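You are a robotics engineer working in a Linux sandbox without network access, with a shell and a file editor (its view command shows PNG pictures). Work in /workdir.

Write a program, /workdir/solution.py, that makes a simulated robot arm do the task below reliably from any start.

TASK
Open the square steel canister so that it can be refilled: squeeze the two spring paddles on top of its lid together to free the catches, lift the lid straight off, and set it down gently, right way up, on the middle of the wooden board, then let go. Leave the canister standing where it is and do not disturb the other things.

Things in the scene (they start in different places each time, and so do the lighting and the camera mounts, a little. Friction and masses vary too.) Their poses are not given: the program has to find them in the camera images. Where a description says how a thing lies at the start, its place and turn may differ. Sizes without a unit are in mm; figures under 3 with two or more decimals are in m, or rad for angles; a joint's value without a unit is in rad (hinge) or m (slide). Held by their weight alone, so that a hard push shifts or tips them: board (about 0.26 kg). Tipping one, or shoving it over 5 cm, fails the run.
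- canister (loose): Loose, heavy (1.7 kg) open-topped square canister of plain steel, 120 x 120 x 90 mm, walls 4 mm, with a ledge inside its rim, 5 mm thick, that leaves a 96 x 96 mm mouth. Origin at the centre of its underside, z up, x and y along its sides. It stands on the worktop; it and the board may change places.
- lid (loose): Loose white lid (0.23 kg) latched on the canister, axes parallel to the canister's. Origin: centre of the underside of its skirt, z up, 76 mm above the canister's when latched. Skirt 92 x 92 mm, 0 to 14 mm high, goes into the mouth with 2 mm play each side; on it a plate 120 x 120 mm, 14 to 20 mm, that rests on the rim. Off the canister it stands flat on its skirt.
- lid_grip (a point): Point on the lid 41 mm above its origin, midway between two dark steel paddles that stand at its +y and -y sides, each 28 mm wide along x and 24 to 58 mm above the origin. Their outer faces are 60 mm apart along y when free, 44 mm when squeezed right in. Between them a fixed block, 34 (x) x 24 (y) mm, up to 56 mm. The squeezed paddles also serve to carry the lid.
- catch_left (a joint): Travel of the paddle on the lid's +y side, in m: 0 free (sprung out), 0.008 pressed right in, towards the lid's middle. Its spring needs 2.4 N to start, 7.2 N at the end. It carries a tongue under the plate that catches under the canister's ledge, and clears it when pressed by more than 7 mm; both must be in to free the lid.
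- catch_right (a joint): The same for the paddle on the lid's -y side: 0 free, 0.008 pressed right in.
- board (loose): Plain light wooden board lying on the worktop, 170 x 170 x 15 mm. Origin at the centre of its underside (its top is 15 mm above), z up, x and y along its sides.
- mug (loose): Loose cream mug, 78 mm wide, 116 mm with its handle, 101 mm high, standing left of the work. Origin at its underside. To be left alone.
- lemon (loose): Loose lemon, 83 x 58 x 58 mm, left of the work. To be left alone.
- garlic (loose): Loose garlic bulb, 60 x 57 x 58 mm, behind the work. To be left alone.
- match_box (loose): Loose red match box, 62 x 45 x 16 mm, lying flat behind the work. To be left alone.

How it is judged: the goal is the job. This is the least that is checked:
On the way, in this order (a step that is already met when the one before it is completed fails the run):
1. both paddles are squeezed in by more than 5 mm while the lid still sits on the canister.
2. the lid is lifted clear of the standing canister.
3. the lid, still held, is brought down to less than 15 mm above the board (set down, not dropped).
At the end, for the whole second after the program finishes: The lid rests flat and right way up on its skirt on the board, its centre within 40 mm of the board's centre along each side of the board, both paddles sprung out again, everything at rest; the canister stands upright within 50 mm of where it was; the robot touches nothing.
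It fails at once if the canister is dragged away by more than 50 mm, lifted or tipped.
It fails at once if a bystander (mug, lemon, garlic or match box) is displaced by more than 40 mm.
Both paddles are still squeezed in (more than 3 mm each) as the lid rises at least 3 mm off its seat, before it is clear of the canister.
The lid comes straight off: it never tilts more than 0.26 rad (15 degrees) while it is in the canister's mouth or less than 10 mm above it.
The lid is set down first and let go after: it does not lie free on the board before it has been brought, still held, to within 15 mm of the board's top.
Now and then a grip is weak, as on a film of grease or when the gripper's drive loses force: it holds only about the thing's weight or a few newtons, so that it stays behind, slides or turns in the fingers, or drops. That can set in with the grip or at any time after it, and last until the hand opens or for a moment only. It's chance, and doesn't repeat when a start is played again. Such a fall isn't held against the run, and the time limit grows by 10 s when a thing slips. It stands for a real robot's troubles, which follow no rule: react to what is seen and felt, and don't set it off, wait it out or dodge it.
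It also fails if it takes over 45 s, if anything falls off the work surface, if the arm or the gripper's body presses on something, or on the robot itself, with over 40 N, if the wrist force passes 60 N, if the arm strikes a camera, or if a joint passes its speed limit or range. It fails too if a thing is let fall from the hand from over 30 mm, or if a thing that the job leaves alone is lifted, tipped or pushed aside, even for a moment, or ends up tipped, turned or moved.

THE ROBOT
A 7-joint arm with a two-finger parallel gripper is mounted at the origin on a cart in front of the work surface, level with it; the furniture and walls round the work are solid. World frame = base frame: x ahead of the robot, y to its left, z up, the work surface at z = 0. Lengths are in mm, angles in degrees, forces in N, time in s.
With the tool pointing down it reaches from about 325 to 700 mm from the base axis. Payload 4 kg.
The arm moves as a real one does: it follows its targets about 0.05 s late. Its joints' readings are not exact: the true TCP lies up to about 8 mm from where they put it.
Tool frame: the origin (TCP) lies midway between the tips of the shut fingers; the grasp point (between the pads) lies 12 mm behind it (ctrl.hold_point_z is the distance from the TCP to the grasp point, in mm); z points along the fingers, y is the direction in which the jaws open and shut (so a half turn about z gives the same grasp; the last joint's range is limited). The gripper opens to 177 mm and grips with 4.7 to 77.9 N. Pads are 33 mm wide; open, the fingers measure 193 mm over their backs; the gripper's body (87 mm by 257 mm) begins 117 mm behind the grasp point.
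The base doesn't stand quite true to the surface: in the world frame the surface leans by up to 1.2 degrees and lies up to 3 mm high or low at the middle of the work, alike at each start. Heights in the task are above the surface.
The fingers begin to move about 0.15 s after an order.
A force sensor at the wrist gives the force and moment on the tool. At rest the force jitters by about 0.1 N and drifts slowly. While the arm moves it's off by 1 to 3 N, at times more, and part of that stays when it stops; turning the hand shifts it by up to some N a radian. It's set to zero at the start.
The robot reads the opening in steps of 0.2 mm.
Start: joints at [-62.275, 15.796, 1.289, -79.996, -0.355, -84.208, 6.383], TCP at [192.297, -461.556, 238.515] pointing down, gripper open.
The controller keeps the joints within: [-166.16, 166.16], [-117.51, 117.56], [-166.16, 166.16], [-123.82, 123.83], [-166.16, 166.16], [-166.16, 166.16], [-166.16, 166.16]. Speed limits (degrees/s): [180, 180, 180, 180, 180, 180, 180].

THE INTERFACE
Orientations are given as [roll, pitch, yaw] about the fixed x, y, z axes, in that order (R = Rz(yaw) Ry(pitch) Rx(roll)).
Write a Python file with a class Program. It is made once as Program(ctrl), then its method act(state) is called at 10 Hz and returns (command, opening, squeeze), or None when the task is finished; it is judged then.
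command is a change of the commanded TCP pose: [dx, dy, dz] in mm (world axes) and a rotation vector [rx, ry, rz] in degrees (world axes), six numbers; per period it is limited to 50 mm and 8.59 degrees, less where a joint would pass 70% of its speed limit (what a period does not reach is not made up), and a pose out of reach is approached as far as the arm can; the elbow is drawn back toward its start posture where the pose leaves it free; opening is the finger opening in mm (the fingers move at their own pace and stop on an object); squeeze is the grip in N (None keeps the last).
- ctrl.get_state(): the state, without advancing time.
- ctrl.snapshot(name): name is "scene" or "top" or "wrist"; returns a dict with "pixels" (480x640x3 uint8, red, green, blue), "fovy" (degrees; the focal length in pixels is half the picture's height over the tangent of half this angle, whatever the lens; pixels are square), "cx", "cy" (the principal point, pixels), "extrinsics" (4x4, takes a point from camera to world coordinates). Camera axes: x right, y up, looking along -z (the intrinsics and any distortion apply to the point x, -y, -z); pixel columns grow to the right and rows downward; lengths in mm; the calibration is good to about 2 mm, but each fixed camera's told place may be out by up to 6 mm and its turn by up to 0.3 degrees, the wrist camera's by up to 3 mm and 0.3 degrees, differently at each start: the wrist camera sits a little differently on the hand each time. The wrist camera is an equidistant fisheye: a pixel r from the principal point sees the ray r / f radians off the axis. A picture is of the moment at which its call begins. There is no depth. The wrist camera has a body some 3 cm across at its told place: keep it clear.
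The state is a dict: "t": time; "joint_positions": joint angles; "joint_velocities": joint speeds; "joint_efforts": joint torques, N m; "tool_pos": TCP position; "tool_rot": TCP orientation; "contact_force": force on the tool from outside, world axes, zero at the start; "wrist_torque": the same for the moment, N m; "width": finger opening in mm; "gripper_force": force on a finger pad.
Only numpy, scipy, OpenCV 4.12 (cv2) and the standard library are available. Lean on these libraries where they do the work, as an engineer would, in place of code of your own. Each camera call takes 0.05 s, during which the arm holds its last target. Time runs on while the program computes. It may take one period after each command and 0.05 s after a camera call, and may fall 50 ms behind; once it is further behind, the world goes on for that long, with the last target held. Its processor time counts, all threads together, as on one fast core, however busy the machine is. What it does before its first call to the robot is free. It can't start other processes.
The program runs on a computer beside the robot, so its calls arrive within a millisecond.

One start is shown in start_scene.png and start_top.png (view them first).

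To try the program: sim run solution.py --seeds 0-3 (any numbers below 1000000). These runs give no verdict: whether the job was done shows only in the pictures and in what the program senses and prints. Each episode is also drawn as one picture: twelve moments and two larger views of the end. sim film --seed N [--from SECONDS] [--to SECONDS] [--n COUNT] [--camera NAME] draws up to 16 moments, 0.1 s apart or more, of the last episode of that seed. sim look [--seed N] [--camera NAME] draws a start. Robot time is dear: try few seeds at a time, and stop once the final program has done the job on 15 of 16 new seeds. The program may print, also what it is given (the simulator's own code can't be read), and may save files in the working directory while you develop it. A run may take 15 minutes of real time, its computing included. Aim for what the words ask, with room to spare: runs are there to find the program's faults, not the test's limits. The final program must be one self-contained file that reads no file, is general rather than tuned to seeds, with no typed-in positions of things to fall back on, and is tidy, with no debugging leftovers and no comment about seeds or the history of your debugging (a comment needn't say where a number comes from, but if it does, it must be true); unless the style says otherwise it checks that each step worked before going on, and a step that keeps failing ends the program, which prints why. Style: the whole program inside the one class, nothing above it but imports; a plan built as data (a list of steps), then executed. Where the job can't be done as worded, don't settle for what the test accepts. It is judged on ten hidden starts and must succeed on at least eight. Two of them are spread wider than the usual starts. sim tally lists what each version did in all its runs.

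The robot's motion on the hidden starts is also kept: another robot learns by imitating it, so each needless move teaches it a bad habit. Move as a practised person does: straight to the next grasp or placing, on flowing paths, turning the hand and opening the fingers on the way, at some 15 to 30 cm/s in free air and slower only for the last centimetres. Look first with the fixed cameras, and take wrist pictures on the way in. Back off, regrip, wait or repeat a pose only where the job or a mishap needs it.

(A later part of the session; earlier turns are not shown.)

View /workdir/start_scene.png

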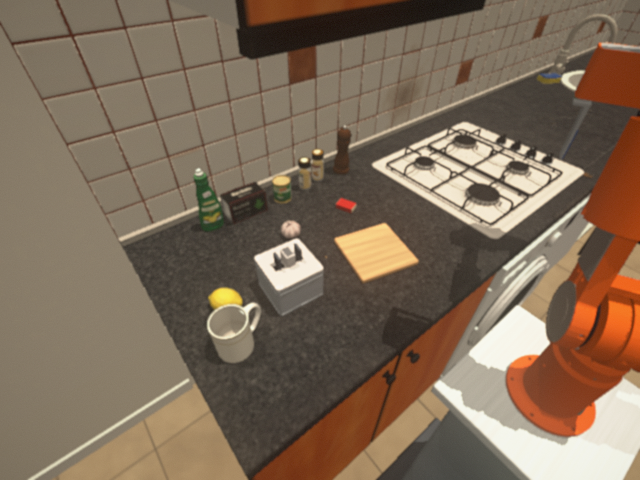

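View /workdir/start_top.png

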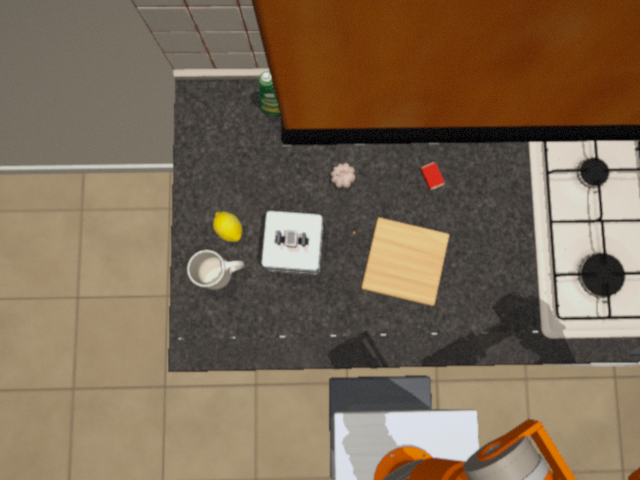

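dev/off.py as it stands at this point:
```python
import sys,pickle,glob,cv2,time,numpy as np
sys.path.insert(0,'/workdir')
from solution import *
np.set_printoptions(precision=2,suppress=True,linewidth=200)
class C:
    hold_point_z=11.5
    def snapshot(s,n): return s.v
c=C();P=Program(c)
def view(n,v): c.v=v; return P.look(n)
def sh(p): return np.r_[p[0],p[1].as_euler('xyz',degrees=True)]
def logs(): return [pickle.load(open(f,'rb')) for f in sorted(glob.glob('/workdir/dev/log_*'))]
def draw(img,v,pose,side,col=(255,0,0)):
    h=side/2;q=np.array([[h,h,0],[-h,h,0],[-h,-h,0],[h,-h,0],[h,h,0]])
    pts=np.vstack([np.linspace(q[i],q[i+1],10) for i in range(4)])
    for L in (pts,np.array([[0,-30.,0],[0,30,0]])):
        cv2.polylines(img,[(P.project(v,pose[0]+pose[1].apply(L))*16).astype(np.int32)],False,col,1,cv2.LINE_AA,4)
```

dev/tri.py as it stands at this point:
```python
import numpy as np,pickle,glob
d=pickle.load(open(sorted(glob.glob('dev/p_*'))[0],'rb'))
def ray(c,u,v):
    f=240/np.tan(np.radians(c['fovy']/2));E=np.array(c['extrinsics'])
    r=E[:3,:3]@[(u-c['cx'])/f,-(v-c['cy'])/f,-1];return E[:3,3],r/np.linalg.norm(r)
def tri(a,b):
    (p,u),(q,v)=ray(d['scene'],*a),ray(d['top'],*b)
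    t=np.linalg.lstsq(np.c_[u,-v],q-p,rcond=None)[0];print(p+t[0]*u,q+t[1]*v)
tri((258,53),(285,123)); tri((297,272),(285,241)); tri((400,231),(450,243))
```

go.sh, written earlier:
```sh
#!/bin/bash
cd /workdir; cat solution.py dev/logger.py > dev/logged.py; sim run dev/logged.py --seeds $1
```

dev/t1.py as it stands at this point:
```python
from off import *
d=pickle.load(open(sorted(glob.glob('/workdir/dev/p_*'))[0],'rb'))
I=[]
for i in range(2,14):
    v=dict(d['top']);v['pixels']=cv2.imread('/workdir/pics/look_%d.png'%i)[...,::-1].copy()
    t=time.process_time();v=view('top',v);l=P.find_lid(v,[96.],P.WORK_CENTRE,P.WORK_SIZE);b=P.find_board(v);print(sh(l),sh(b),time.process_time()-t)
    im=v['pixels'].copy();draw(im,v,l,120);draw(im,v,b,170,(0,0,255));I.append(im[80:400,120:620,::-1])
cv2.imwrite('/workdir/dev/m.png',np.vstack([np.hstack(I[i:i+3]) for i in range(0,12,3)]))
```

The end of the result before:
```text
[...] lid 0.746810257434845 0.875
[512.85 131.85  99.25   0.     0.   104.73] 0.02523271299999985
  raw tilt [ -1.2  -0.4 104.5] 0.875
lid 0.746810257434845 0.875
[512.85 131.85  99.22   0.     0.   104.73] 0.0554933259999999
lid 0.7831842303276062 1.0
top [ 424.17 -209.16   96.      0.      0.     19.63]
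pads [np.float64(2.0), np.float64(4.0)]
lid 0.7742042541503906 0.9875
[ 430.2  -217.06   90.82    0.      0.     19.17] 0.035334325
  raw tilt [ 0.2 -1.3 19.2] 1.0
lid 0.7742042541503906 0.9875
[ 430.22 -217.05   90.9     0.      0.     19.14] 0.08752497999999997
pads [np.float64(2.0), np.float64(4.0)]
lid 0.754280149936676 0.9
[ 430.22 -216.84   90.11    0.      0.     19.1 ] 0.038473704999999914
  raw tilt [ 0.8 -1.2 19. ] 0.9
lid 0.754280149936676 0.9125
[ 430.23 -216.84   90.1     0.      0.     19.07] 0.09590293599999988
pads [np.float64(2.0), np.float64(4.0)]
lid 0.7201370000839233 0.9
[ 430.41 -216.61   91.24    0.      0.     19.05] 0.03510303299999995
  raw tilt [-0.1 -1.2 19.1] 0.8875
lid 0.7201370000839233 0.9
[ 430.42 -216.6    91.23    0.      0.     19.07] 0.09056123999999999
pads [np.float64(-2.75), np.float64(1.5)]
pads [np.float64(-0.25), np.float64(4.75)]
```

```bash
cd /workdir; mkdir -p dev/old; mv dev/log_* dev/old/; dev/go.sh 0-1; cat > dev/rows.py <<'E'
from off import *
L=logs()[int(sys.argv[1])];t0=float(sys.argv[2]) if len(sys.argv)>2 else 0;t1=float(sys.argv[3]) if len(sys.argv)>3 else 99
for r in L['rows']:
    s=r['st']
    if t0<=s['t']<=t1: print('%5.2f'%s['t'],r['step'],s['tool_pos'].round(1),r['tp'].round(1),s['tool_rot'].round(1),'F',s['contact_force'].round(1),'w %.1f g %.1f'%(s['width'],s['gripper_force']),'q7 %.0f'%s['joint_positions'][6],'cpu %.3f'%r['cpu'])
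I=[v['pixels'][...,::-1] for n,s,v in L['pics'][1:]]
while len(I)%3: I.append(I[0]*0)
cv2.imwrite('/workdir/dev/m.png',np.vstack([np.hstack(I[i:i+3]) for i in range(0,len(I),3)]))
E
python3 dev/rows.py 0 2.5
```

View /workdir/dev/m.png

```text
seed 0: stopped at 5.58 s: the arm or the gripper's body pressed on something with over 40 N (arm wrist2 on upper_left_c10) (5.58 s)
  peaks (forces smoothed over 0.04 s; joint_speed as a share of its limit): {'wrist_N': 4.27, 'joint_speed': 0.22}
  printed:
    lid 0.9332060217857361 1.0
    top [ 498.05434516 -191.60971369   96.        ] [603.83227532 316.45907151  15.        ]
    pads [np.float64(1.0), np.float64(3.25)]
    lid 0.7797127962112427 0.9625
    aim [ 495.63845421 -196.2031547    94.30411608] [  0.           0.         136.71767198] 2.125
    lid 0.7245134711265564 0.7875
    aim [ 495.51963843 -196.2366033    93.80973554] [  0.           0.         136.98285896] 2.125
      raw tilt [ -1.   -0.4 136.9] 0.825
    hold 0.775 [-0.10614472 -0.82786101  0.0680682 ] 0.0
seed 1: ran (10.9 s)
  peaks (forces smoothed over 0.04 s; joint_speed as a share of its limit): {'wrist_N': 22.56, 'joint_speed': 0.25}
  printed:
    lid 0.9486269354820251 1.0
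    top [487.51984003 274.25318957  96.        ] [482.0027836  -83.90988441  15.        ]
    pads [np.float64(-1.75), np.float64(0.75)]
    lid 0.8363102078437805 0.95
    aim [494.89535057 262.42179435 100.03238242] [ 0.          0.         53.23135101] -0.5
    lid 0.7580915093421936 0.7875
    aim [494.77333787 262.54494255  99.66018224] [ 0.          0.         53.24283981] -0.5
      raw tilt [ 0.2 -0.8 53.3] 0.8375
    hold 0.8375 [ 0.50709964  0.31778535 -0.03745108] 0.0
      raw tilt [-0.2 -0.8 65.7] 0.75
    hold 0.75 [0.01029387 0.1274354  0.05019271] 0.0
      raw tilt [ 0.8 -0.7 65.4] 0.8125
    lid 0.6757370233535767 0.8
    final [-0.24738944  1.64513961 14.96406727] 0.0
    The lid is off and stands on the board.
seed 0 drawn, picture: /workdir/pics/film_6_0.png
seed 1 drawn, picture: /workdir/pics/film_6_1.png
2 run
 2.55 reach [538.7   3.9 229. ] [540.7  45.  228.6] [-180.     0.1   21.8] F [ 1.1  4.7 -1.3] w 99.9 g 0.0 q7 -9 cpu 0.000
 2.65 reach [539.8  33.4 228.7] [539.3  72.5 228.4] [-179.9    0.1   26.3] F [1.6 5.3 0.6] w 99.9 g 0.0 q7 -10 cpu 0.000
 2.75 reach [539.2  60.9 228.5] [537.  100.1 228.1] [-180.     0.1   30.3] F [0.7 4.3 1.3] w 99.9 g 0.0 q7 -11 cpu 0.001
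 2.85 reach [537.3  88.5 228.3] [533.  127.4 227.9] [-180.     0.    34.1] F [ 1.3  4.6 -0.3] w 99.9 g 0.0 q7 -12 cpu 0.001
 2.95 reach [534.1 116.  228. ] [527.4 154.5 227.6] [-180.     0.    37.7] F [-0.9  4.4 -0.1] w 99.9 g 0.0 q7 -12 cpu 0.000
 3.05 reach [529.2 143.2 227.7] [520.9 181.3 227.4] [-180.    0.   41.] F [ 0.1  3.6 -1.3] w 99.9 g 0.0 q7 -13 cpu 0.000
 3.15 reach [523.2 170.2 227.5] [512.9 207.7 227.1] [-180.    0.   44.] F [0.6 5.2 0.4] w 99.9 g 0.0 q7 -13 cpu 0.001
 3.25 reach [515.8 196.8 227.2] [503.7 232.7 226.7] [-180.     0.    46.6] F [ 0.7  6.3 -1.4] w 99.9 g 0.0 q7 -12 cpu 0.000
 3.35 reach [507.  222.6 226.9] [496.  252.5 224.7] [-180.     0.    48.9] F [-1.2  4.5 -0.9] w 99.9 g 0.0 q7 -12 cpu 0.000
 3.45 reach [497.7 245.4 225.8] [490.9 265.5 218.2] [-179.9    0.1   50.8] F [-0.5  6.2  0.6] w 99.9 g 0.0 q7 -11 cpu 0.000
 3.55 reach [491.6 263.7 222.7] [488.4 272.1 205.1] [-179.9   -0.1   52.4] F [ 0.3  7.4 -1. ] w 99.9 g 0.0 q7 -11 cpu 0.000
 3.65 reach [488.2 275.1 212.7] [487.5 274.3 191.5] [-179.9   -0.3   53.5] F [-1.5  7.5 -1.2] w 99.9 g 0.0 q7 -11 cpu 0.000
 3.75 reach [487.8 275.6 198.1] [490.2 270.2 177.4] [180.   -0.1  53.6] F [ 0.7  6.3 -0.4] w 99.9 g 0.0 q7 -11 cpu 0.058
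 3.90 reach [491.9 269.2 183.9] [492.9 265.7 163.1] [179.8  -0.   53.1] F [ 0.4  6.9 -0.6] w 99.9 g 0.0 q7 -11 cpu 0.000
 4.00 reach [494.  264.3 168.7] [494.9 262.4 152.5] [179.9   0.1  53. ] F [-0.5  5.7 -0.9] w 95.6 g 0.0 q7 -12 cpu 0.002
 4.10 reach [495.7 260.6 156. ] [495.  262.2 142.6] [179.9   0.1  52.9] F [-0.6  5.5 -0.5] w 80.3 g 0.0 q7 -12 cpu 0.041
 4.25 reach [497.5 258.5 146. ] [494.8 262.5 132.8] [180.    0.1  52.7] F [0.3 4.3 0. ] w 76.2 g 0.0 q7 -12 cpu 0.000
 4.35 reach [495.7 260.4 135.5] [494.8 262.5 123. ] [-179.9    0.1   52.8] F [0.1 5.3 0.1] w 76.0 g 0.0 q7 -12 cpu 0.000
 4.45 reach [494.3 262.6 125.5] [494.8 262.5 113.7] [-179.9    0.1   53.1] F [-0.5  5.3  0.2] w 76.0 g 0.0 q7 -13 cpu 0.001
 4.55 reach [493.2 265.1 116.2] [494.8 262.5 110.2] [-179.8    0.1   53.4] F [0.5 5.9 0.3] w 76.0 g 0.0 q7 -13 cpu 0.000
 4.65 squeeze [492.8 265.4 110.1] [494.3 263.2 109.8] [-179.8    0.1   53.5] F [-0.2  5.2 -0.3] w 76.0 g 0.0 q7 -13 cpu 0.000
 4.75 squeeze [493.5 263.6 108.8] [494.3 263.2 109.8] [-179.9    0.1   53.3] F [0.  5.7 0. ] w 76.0 g 0.0 q7 -13 cpu 0.000
 4.85 squeeze [493.3 261.1 108.3] [494.1 262.7 109.5] [-179.9    0.2   53.2] F [ 0.1  5.5 -0. ] w 71.7 g 0.0 q7 -13 cpu 0.000
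 4.95 squeeze [493.6 260.1 108.3] [494.1 262.7 109.5] [-179.9    0.3   53.1] F [-0.5  5.1 -1. ] w 54.5 g 4.3 q7 -14 cpu 0.000
 5.05 lift [493.8 260.5 108.8] [494.1 262.7 110.8] [-179.9    0.2   53.1] F [-0.7  5.3 -2.4] w 42.5 g 30.0 q7 -14 cpu 0.002
 5.15 lift [494.3 261.7 109.2] [494.1 262.7 114.7] [-179.9    0.1   53.1] F [-0.3  5.3 -3.2] w 42.5 g 30.0 q7 -14 cpu 0.000
 5.25 lift [494.  262.2 111.5] [494.1 262.7 120.9] [-179.8    0.2   53.2] F [-0.8  5.9 -4. ] w 42.5 g 30.0 q7 -14 cpu 0.000
 5.35 lift [494.4 261.8 115.4] [494.1 262.7 127.5] [-179.8    0.3   53.1] F [-0.5  4.7 -3.9] w 42.5 g 30.0 q7 -14 cpu 0.000
 5.45 carry [494.5 261.5 122.2] [494.1 261.4 137.2] [-179.8    0.3   53.1] F [-0.3  5.1 -3.7] w 42.5 g 30.0 q7 -15 cpu 0.054
 5.60 carry [494.4 261.1 131.3] [494.  256.2 149.9] [-179.8    0.2   53.1] F [-1.   6.2 -4.9] w 42.5 g 30.0 q7 -15 cpu 0.000
 5.70 carry [494.7 258.3 144.1] [493.8 243.8 156.2] [-179.9    0.1   53.4] F [-0.8  5.4 -4.1] w 42.5 g 30.0 q7 -16 cpu 0.000
 5.80 carry [494.7 250.8 155.2] [493.5 223.8 157.8] [-180.    -0.2   53.9] F [-1.   6.3 -3.7] w 42.5 g 30.0 q7 -17 cpu 0.000
 5.90 carry [495.5 234.  160.4] [493.  197.4 157.9] [179.9  -0.2  54.3] F [-1.8  6.7 -2.2] w 42.5 g 30.0 q7 -19 cpu 0.000
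 6.00 carry [494.5 209.1 160.3] [492.6 168.8 157.9] [180.   -0.   54.8] F [-1.4  5.  -2.6] w 42.5 g 30.0 q7 -23 cpu 0.000
 6.10 carry [493.9 180.3 159.6] [492.1 140.2 157.9] [180.    0.1  55.3] F [-0.5  6.2 -3.1] w 42.5 g 30.0 q7 -26 cpu 0.000
 6.20 carry [493.4 151.1 159.3] [491.7 111.6 157.9] [180.    0.1  56. ] F [-0.8  6.6 -2.7] w 42.5 g 30.0 q7 -30 cpu 0.001
 6.30 carry [492.8 122.5 159. ] [491.2  83.  157.9] [-180.     0.1   56.8] F [ 0.3  5.6 -3.9] w 42.5 g 30.0 q7 -35 cpu 0.001
 6.40 carry [492.2  94.  158.8] [490.8  54.4 157.9] [-180.     0.1   57.6] F [-0.1  7.1 -2.7] w 42.5 g 30.0 q7 -39 cpu 0.000
 6.50 carry [491.6  65.4 158.6] [490.3  25.8 157.9] [-180.     0.2   58.5] F [-0.1  5.  -3.9] w 42.5 g 30.0 q7 -43 cpu 0.000
 6.60 carry [491.1  36.8 158.4] [489.8  -2.9 157.9] [-179.9    0.2   59.4] F [-0.7  5.9 -4. ] w 42.5 g 30.0 q7 -48 cpu 0.000
 6.70 carry [490.5   8.3 158.3] [489.4 -31.5 157.9] [-179.9    0.2   60.3] F [-2.   3.5 -2.7] w 42.5 g 30.0 q7 -52 cpu 0.000
 6.80 carry [489.  -20.4 158.6] [489.  -58.1 157.8] [-179.9    0.2   61.2] F [-1.5  6.5 -5.1] w 42.5 g 30.0 q7 -57 cpu 0.000
 6.90 carry [487.1 -48.3 158.5] [488.6 -78.4 156.4] [-179.9    0.3   61.9] F [-1.   5.3 -3.9] w 42.5 g 30.0 q7 -61 cpu 0.000
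 7.00 carry [487.3 -73.6 157.7] [488.4 -91.2 150.4] [-180.     0.3   62.4] F [ 0.7  3.4 -4.1] w 42.5 g 30.0 q7 -64 cpu 0.000
 7.10 carry [486.6 -91.1 154.2] [488.3 -96.9 137.1] [-180.     0.4   62.9] F [-1.8  4.7 -3.1] w 42.5 g 30.0 q7 -67 cpu 0.000
 7.20 carry [488.6 -98.6 145.2] [488.3 -98.2 116.4] [179.9   0.3  63.7] F [-1.8  4.6 -2.8] w 42.5 g 30.0 q7 -69 cpu 0.000
 7.30 carry [491.6 -97.3 126.6] [488.3 -98.2  94.7] [179.8   0.1  64.6] F [-0.1  4.1 -3.5] w 42.5 g 30.0 q7 -70 cpu 0.000
 7.40 carry [490.8 -96.2 104.2] [488.3 -98.2  79.2] [-180.     0.1   65.2] F [-1.   4.4 -3. ] w 42.5 g 30.0 q7 -70 cpu 0.000
 7.50 carry [489.1 -96.8  85.2] [488.3 -98.2  69.9] [-179.8    0.2   65.4] F [-1.3  5.1 -2.5] w 42.5 g 30.0 q7 -70 cpu 0.000
 7.60 set_down [489.2 -97.5  72.9] [488.4 -98.2  63.3] [-179.8    0.2   65.5] F [-1.1  5.9 -3.3] w 42.5 g 30.0 q7 -70 cpu 0.056
 7.75 set_down [487.2 -98.   64.2] [488.3 -98.4  57.8] [-179.6    0.3   65.5] F [-1.4  4.8 -2. ] w 42.5 g 30.0 q7 -71 cpu 0.000
 7.85 set_down [488.2 -98.4  57.4] [488.3 -98.4  54.6] [-179.7    0.3   65.5] F [-0.7  6.1 -3.9] w 42.5 g 30.0 q7 -71 cpu 0.002
 7.95 set_down [487.5 -98.3  53. ] [488.3 -98.4  52. ] [-179.6    0.3   65.6] F [-0.8  5.7 -3. ] w 42.5 g 30.0 q7 -71 cpu 0.000
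 8.05 set_down [487.4 -98.2  50.3] [488.3 -98.4  49.4] [-179.6    0.3   65.6] F [-1.3  6.1 -3.3] w 42.5 g 30.0 q7 -71 cpu 0.000
 8.15 set_down [487.2 -98.2  47.5] [488.3 -98.4  46.8] [-179.6    0.3   65.6] F [-0.7  5.5 -2.9] w 42.5 g 30.0 q7 -71 cpu 0.000
 8.25 set_down [487.  -98.1  44.8] [488.3 -98.4  44.2] [-179.6    0.3   65.6] F [-1.4  5.9 -3.2] w 42.5 g 30.0 q7 -71 cpu 0.000
 8.35 set_down [486.9 -98.1  42.6] [486.9 -98.1  42.6] [-179.5    0.3   65.6] F [-1.7  6.7  5.2] w 42.5 g 30.1 q7 -71 cpu 0.000
 8.45 let_go [486.8 -98.   42.2] [486.9 -98.1  42.6] [-179.6    0.3   65.6] F [-3.3  8.4 19. ] w 42.8 g 30.1 q7 -71 cpu 0.001
 8.55 let_go [486.8 -98.   42.1] [486.9 -98.1  42.6] [-179.6    0.3   65.6] F [-3.8  8.7 22.8] w 42.8 g 30.2 q7 -71 cpu 0.000
 8.65 let_go [486.8 -98.   41.3] [486.9 -98.1  42.6] [-179.6    0.3   65.6] F [-1.4  6.4  9.5] w 47.3 g 6.1 q7 -71 cpu 0.000
 8.75 let_go [486.4 -98.   40.4] [486.9 -98.1  42.6] [-179.6    0.3   65.6] F [-0.9  5.7 -0.4] w 64.5 g 0.0 q7 -71 cpu 0.000
 8.85 withdraw [485.6 -97.9  39.6] [486.9 -98.1  45.7] [-179.5    0.3   65.6] F [-1.1  5.6 -0.2] w 74.6 g 0.0 q7 -71 cpu 0.002
 8.95 withdraw [485.5 -97.9  39.6] [486.9 -98.1  54.9] [-179.5    0.3   65.6] F [-0.6  5.7 -0.4] w 75.8 g 0.0 q7 -71 cpu 0.000
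 9.05 withdraw [481.7 -97.4  44.5] [486.9 -98.1  70.2] [-179.     0.5   65.6] F [-0.7  5.8 -1.5] w 76.0 g 0.0 q7 -71 cpu 0.000
 9.15 withdraw [483.6 -97.6  59.5] [486.9 -98.1  90. ] [-179.2    0.4   65.6] F [-1.1  5.8  0.2] w 76.0 g 0.0 q7 -71 cpu 0.000
 9.25 withdraw [486.3 -97.7  79.1] [486.9 -98.1 105.3] [-179.6    0.3   65.5] F [-0.3  5.9  0.1] w 76.0 g 0.0 q7 -71 cpu 0.000
 9.35 withdraw [487.3 -97.8  97.8] [486.9 -98.1 114.5] [-179.8    0.2   65.6] F [-1.1  5.  -0.1] w 76.0 g 0.0 q7 -71 cpu 0.001
 9.45 withdraw [487.3 -97.7 110.3] [486.9 -98.1 117.6] [-179.8    0.2   65.5] F [-1.   6.1 -0.3] w 76.0 g 0.0 q7 -71 cpu 0.000
 9.55 withdraw [487.3 -97.9 116.7] [487.  -98.1 117.7] [-179.9    0.2   65.5] F [-0.5  6.1  0.1] w 76.0 g 0.0 q7 -71 cpu 0.084
```

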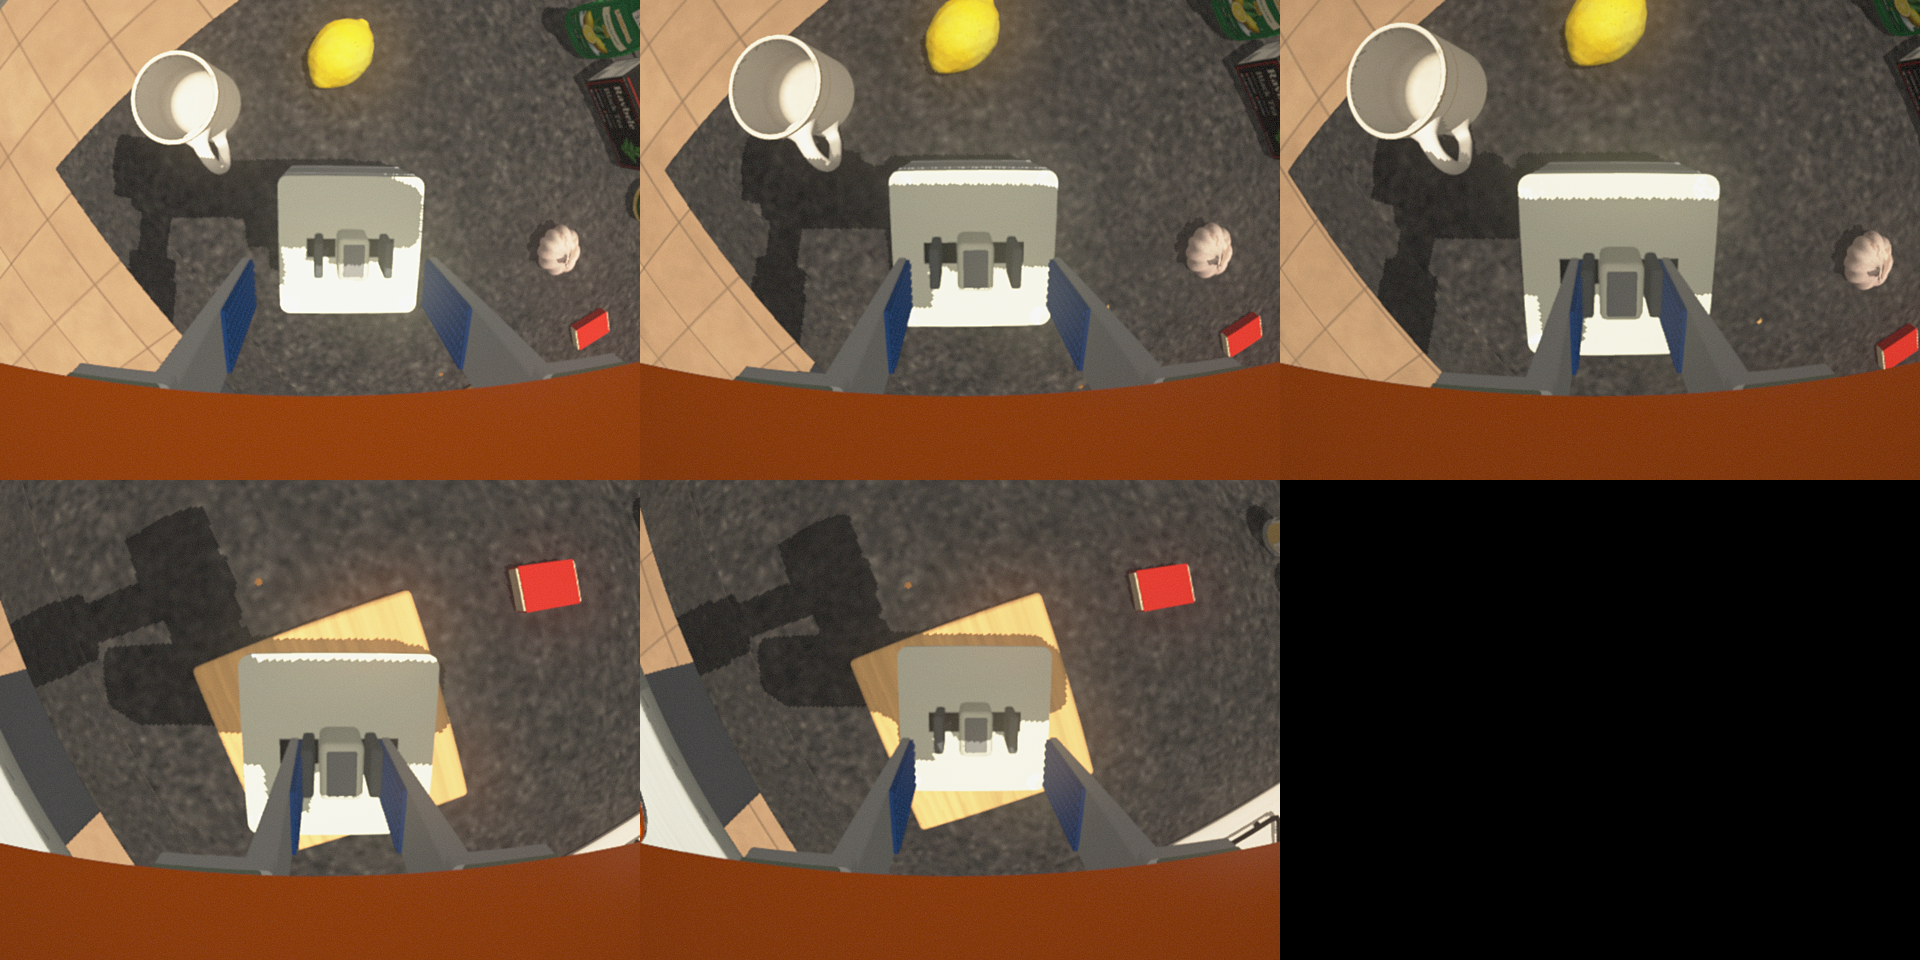

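View /workdir/pics/film_6_0.png

```bash
cd /workdir; for s in $(seq 15 54); do sim look --seed $s --camera top; done | tail -1; ls pics | grep -c look; cat > dev/t1.py <<'E'
from off import *
d=pickle.load(open(sorted(glob.glob('/workdir/dev/p_*'))[0],'rb'))
I=[]
import io,contextlib
for i in range(14,54):
    v=dict(d['top']);v['pixels']=cv2.imread('/workdir/pics/look_%d.png'%i)[...,::-1].copy()
    t=time.process_time();v=view('top',v);l=P.find_lid(v,[96.],P.SEARCH_AREA,'xy');b=P.find_board(v);print(i+1,l and sh(l)[[0,1,5]],b and sh(b)[[0,1,5]])
    im=v['pixels'].copy()
    if l: draw(im,v,l,120)
    if b: draw(im,v,b,170,(0,0,255))
    cv2.putText(im,str(i+1),(125,120),0,1.2,(0,255,0),3)
    I.append(cv2.resize(im[80:400,120:620,::-1],None,fx=.7,fy=.7,interpolation=cv2.INTER_AREA))
cv2.imwrite('/workdir/dev/m.png',np.vstack([np.hstack(I[i:i+5]) for i in range(0,40,5)]))
E
python3 dev/t1.py | paste - -
```

View /workdir/dev/m.png

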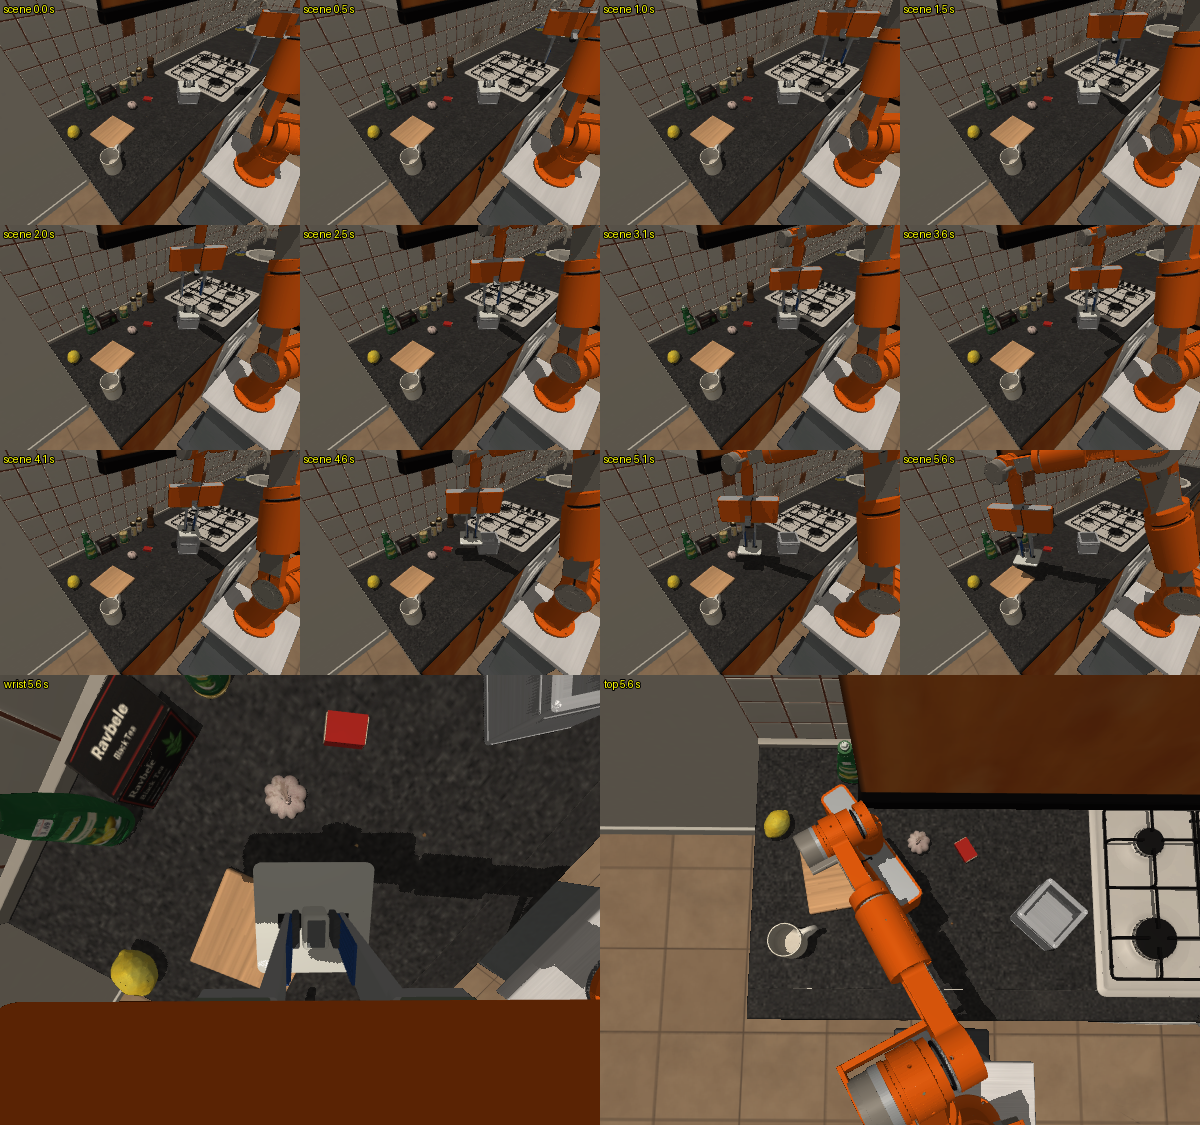

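```text
picture: /workdir/pics/look_53.png
53
lid 0.9529705047607422 1.0	15 [ 436.75 -184.38   52.14] [454.26 113.64  82.31]
lid 0.9636850357055664 1.0	16 [394.87 234.13 137.07] [ 429.56 -174.11   15.34]
lid 0.7894898653030396 0.9875	17 [ 501.08 -214.37   32.25] [442.08 194.94   5.04]
lid 0.9712051153182983 1.0	18 [456.25 195.47 101.08] [ 357.83 -186.91    3.11]
lid 0.9729921221733093 1.0	19 [445.85 235.8  137.16] [458.71 -74.72   1.86]
lid 0.9202774167060852 0.9875	20 [498.34 194.04 103.69] [ 392.85 -121.58   21.88]
lid 0.9611119031906128 1.0	21 [ 463.36 -124.78   39.89] [377.87 263.15  69.48]
lid 0.9693938493728638 1.0	22 [524.59 259.7  160.75] [ 448.03 -149.13   13.4 ]
lid 0.9043512940406799 0.9125	23 [ 465.61 -149.14   20.83] [482.09 280.53  74.41]
lid 0.9531494379043579 0.9875	24 [391.43 243.79  80.63] [410.38 -60.46  69.69]
lid 0.8670563697814941 1.0	25 [ 445.97 -176.1   116.39] [417.29  95.52  11.24]
lid 0.9748967289924622 1.0	26 [490.24 -51.06 101.72] [404.87 209.21  73.76]
lid 0.9506810903549194 0.95	27 [495.93 162.68   2.34] [465.13 -21.22  73.55]
lid 0.9679802656173706 1.0	28 [481.27  30.99 168.72] [348.03 262.68  20.78]
lid 0.9647527933120728 1.0	29 [416.87 -14.8   75.51] [443.43 205.42  83.42]
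lid 0.939393937587738 1.0	30 [ 416.82 -178.11  143.4 ] [398.36  86.88  70.19]
lid 0.9451342225074768 0.9125	31 [464.49 168.64  85.18] [ 374.45 -160.98   73.78]
lid 0.9721866846084595 1.0	32 [507.84 229.99 161.62] [ 405.07 -148.05    7.05]
lid 0.9655179381370544 1.0	33 [451.44 196.25  61.71] [464.7  -80.67   1.44]
lid 0.9537250995635986 0.9875	34 [ 409.87 -131.43   25.28] [477.24 298.22  18.97]
lid 0.9708247780799866 1.0	35 [414.42  40.73  42.18] [ 382.79 -168.42   17.24]
lid 0.9688726663589478 1.0	36 [ 379.35 -168.32   59.89] [377.82  98.45  16.65]
lid 0.9628826379776001 1.0	37 [376.2  125.49  33.13] [ 360.64 -138.49   67.93]
lid 0.9593879580497742 1.0	38 [ 445.07 -191.29    6.93] [405.42 178.24  -1.44]
lid 0.9636537432670593 1.0	39 [365.67 198.67 162.98] [460.58 -69.61  77.38]
lid 0.956093430519104 1.0	40 [406.11 140.11  45.57] [407.55 -74.19  80.4 ]
lid 0.9768940806388855 1.0	41 [369.42 -80.88 147.72] [430.3  140.61   3.25]
lid 0.833522617816925 1.0	42 [ 440.4  -194.11   49.96] [401.1  158.93  10.17]
lid 0.8498291373252869 1.0	43 [ 387.67 -201.71   16.84] [424.44 126.01  79.33]
lid 0.7278871536254883 0.9625	44 [ 374.92 -222.7    15.64] [464.39 197.71  82.1 ]
lid 0.9052383899688721 1.0	45 [ 446.   -184.94   58.6 ] [399.6  187.62   4.05]
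lid 0.9606231451034546 0.9875	46 [ 424.2  -165.62  168.32] [430.71 113.19  12.63]
lid 0.9676966071128845 1.0	47 [476.58 -81.36 108.51] [604.64 254.8   17.09]
lid 0.9674185514450073 1.0	48 [ 460.71 -165.15   52.01] [414.96  97.93   1.35]
lid 0.9591695666313171 1.0	49 [440.57 -96.69 162.5 ] [383.83 212.2   19.85]
lid 0.9447594285011292 0.9875	50 [445.72  -8.7   22.54] [346.02 255.99   0.36]
lid 0.9480701088905334 1.0	51 [384.22 228.84 124.96] [ 377.57 -158.58    8.51]
lid 0.9362422227859497 1.0	52 [431.79 258.9   -2.99] [406.89   1.25  67.3 ]
lid 0.9736704230308533 1.0	53 [485.07  60.71 130.96] [ 437.54 -140.49    7.11]
lid 0.9783461689949036 1.0	54 [479.41 228.57  70.6 ] None
```

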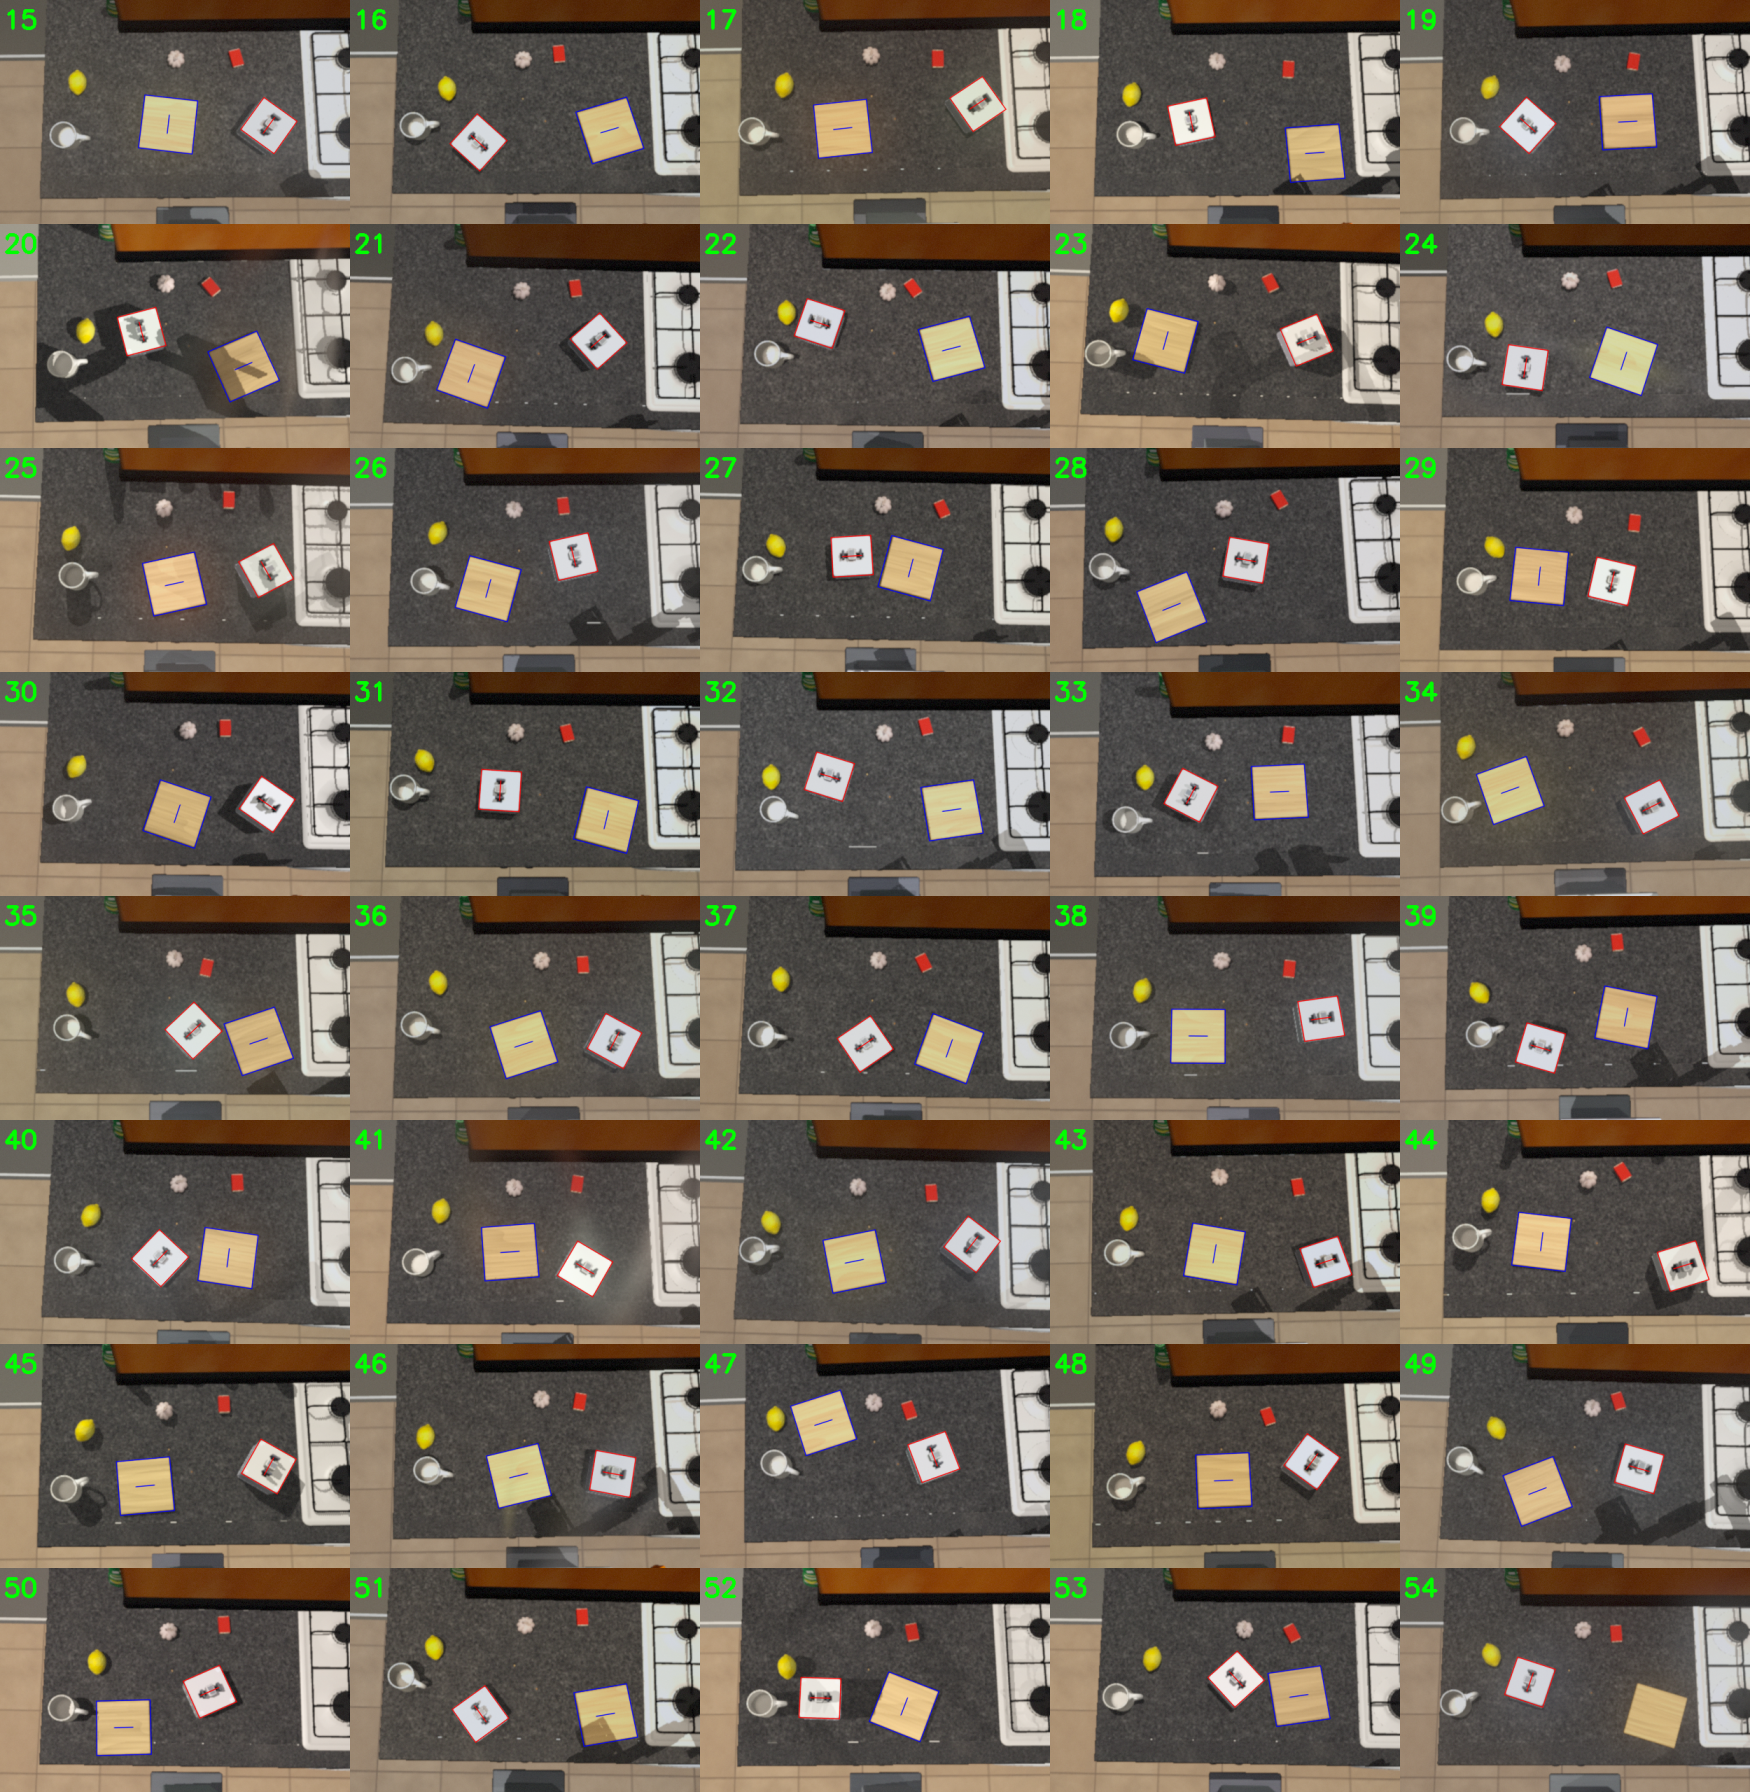

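```bash
cd /workdir; sim film --seed 0 --from 5.5 --to 5.6 --n 1 --camera scene; sim film --seed 1 --from 8.5 --to 8.6 --n 1 --camera scene;  sim film --seed 1 --from 8.5 --to 8.6 --n 1 --camera top; ls -t pics | head -3; python3 -c "
import cv2,glob,os,numpy as np
F=sorted(glob.glob('pics/part*'),key=os.path.getmtime)[-3:]
I=[cv2.imread(f) for f in F];print([i.shape for i in I]);cv2.imwrite('dev/m.png',np.hstack([i[:480,:640] for i in I]))"
```

View /workdir/dev/m.png

```text
picture: /workdir/pics/part_1_0.png
picture: /workdir/pics/part_2_1.png
picture: /workdir/pics/part_3_1.png
part_3_1.png
part_2_1.png
part_1_0.png
[(450, 1200, 3), (450, 1200, 3), (450, 1200, 3)]
```

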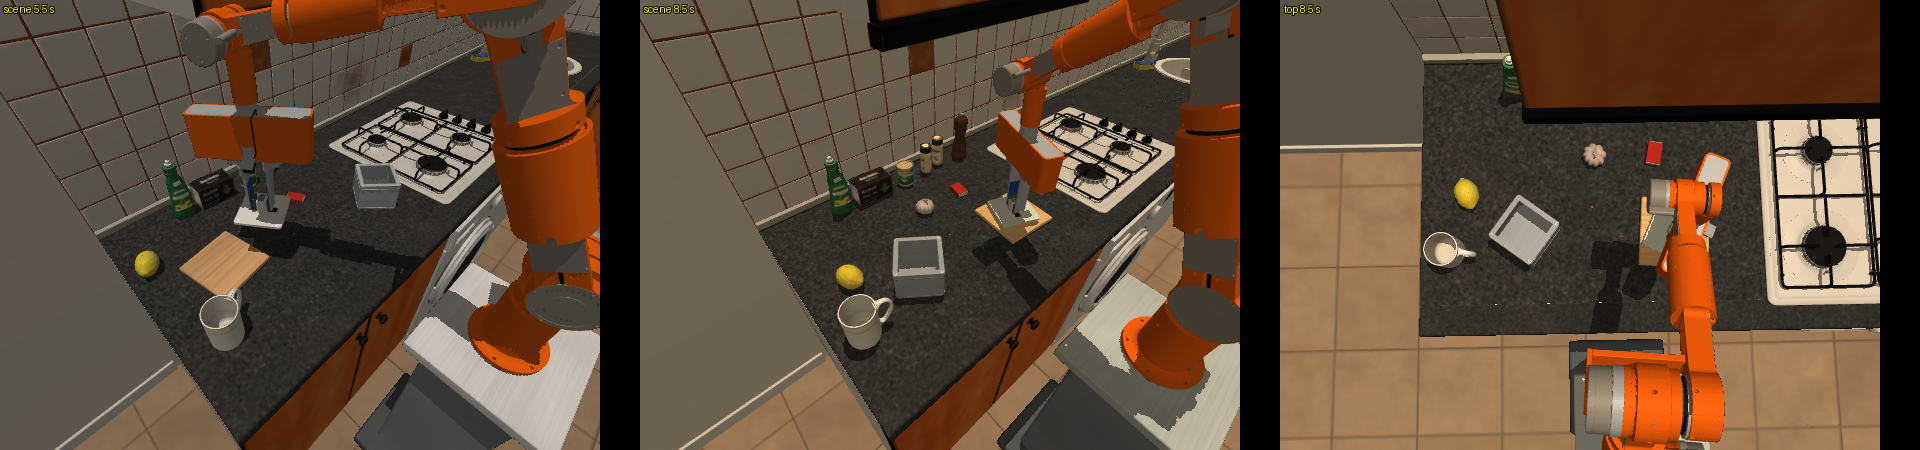

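```bash
cd /workdir; cat >> dev/tri.py <<'E'
k=640/600
S=lambda u,v:((u-640)*k,v*k); T=lambda u,v:((u-1280)*k,v*k)
print('cab');tri(S(881,50),T(1524,123));tri(S(881,28),T(1522,108))
print('wrist cap');tri(S(1003,81),T(1651,193))
print('wrist top');tri(S(1022,59),T(1688,197))
print('can');tri(S(918,254),T(1523,228))
E
python3 dev/tri.py; python3 -c "
import cv2,numpy as np
I=cv2.imread('dev/m.png');a=cv2.resize(I[0:240,860:1100],None,fx=3,fy=3,interpolation=cv2.INTER_CUBIC);b=cv2.resize(I[80:320,1510:1750],None,fx=3,fy=3,interpolation=cv2.INTER_CUBIC);cv2.imwrite('dev/m2.png',np.hstack([a,b]))"
```

View /workdir/dev/m2.png

```text
[604.26303615 225.55807888 503.9272092 ] [605.44262731 227.2337737  504.48782618]
[484.27215474 272.86617874 103.957985  ] [482.00913015 270.5413411  103.42196555]
[484.42267331 -88.31280054   2.08064913] [482.97789137 -89.23358318   2.05698186]
cab
[576.47822725 243.78463891 512.90186921] [589.0891966  261.49782806 519.44015348]
[583.91256517 233.95162737 541.41811085] [602.15946169 259.7988315  551.50838092]
wrist cap
[474.12975172  52.0170661  442.05338077] [489.31095531  63.57318508 443.94751989]
wrist top
[473.61356134   4.57012932 470.18596587] [476.76045882   6.83439477 470.41671026]
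can
[450.41768757 295.7955354  154.95936461] [471.29029199 315.98909368 160.56263576]
```

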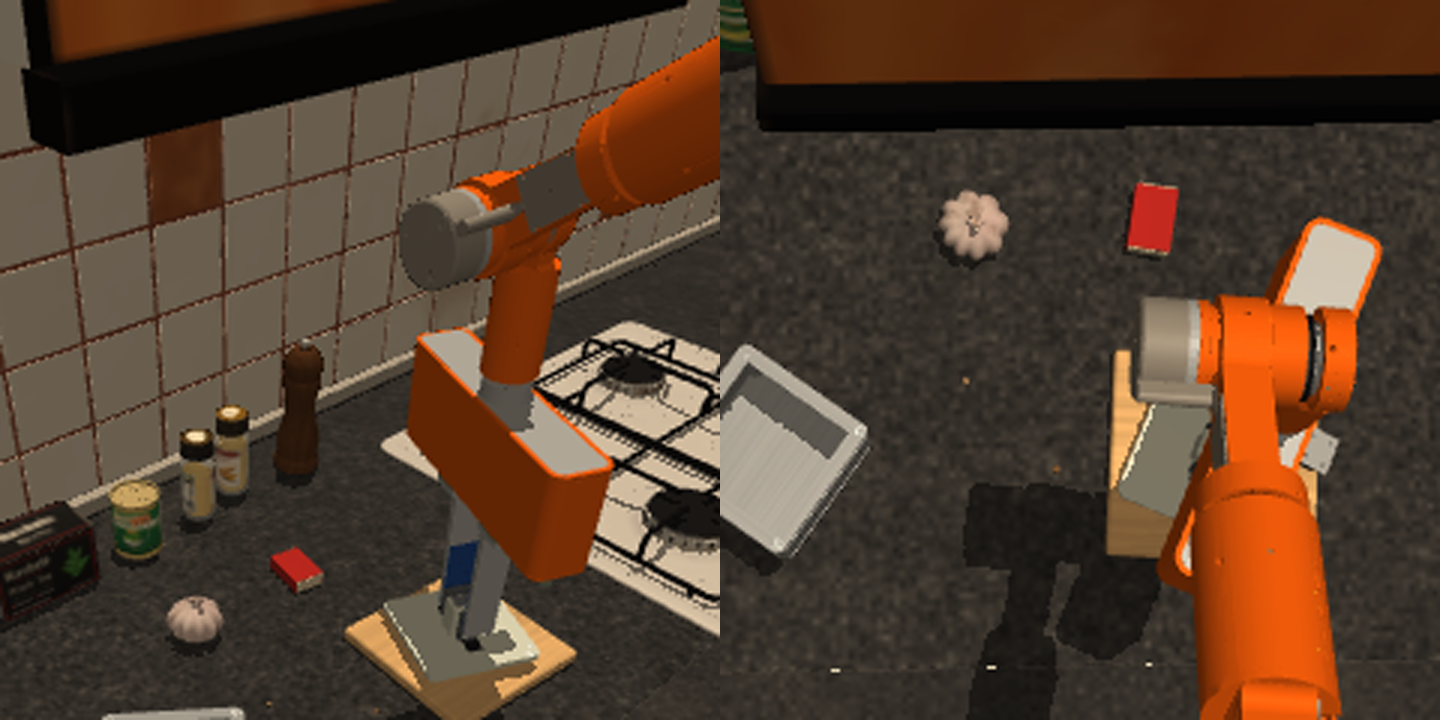

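```bash
cd /workdir; cat >> dev/tri.py <<'E'
print('--- centred')
for n in ('top','scene'): d[n]['cx'],d[n]['cy']=320,240
Z=lambda u,v:S(860+u/3,v/3); Y=lambda u,v:T(1510+(u-720)/3,80+v/3)
print('cab');tri(Z(68,153),Y(762,130));tri(Z(55,88),Y(757,86))
print('wrist cap');tri(Z(424,244),Y(1141,345))
print('wrist top');tri(Z(492,174),Y(1245,335))
print('can');tri(S(918,254),T(1523,228))
E
python3 dev/tri.py | sed -n '/centred/,$p'
```

```text
--- centred
cab
[601.04013612 225.94872461 500.77316535] [601.53108746 226.64193038 501.00250379]
[612.1192976  222.15246945 531.07186532] [614.63015763 225.81205398 532.3350523 ]
wrist cap
[499.28689864  25.03677555 425.32868593] [496.94098996  23.20661453 425.10334077]
wrist top
[493.91365083 -30.12719168 457.72230853] [495.13024947 -29.25992498 457.80177288]
can
[488.06267433 270.78088218  98.38899814] [489.10757615 271.84502725  98.64143941]
```

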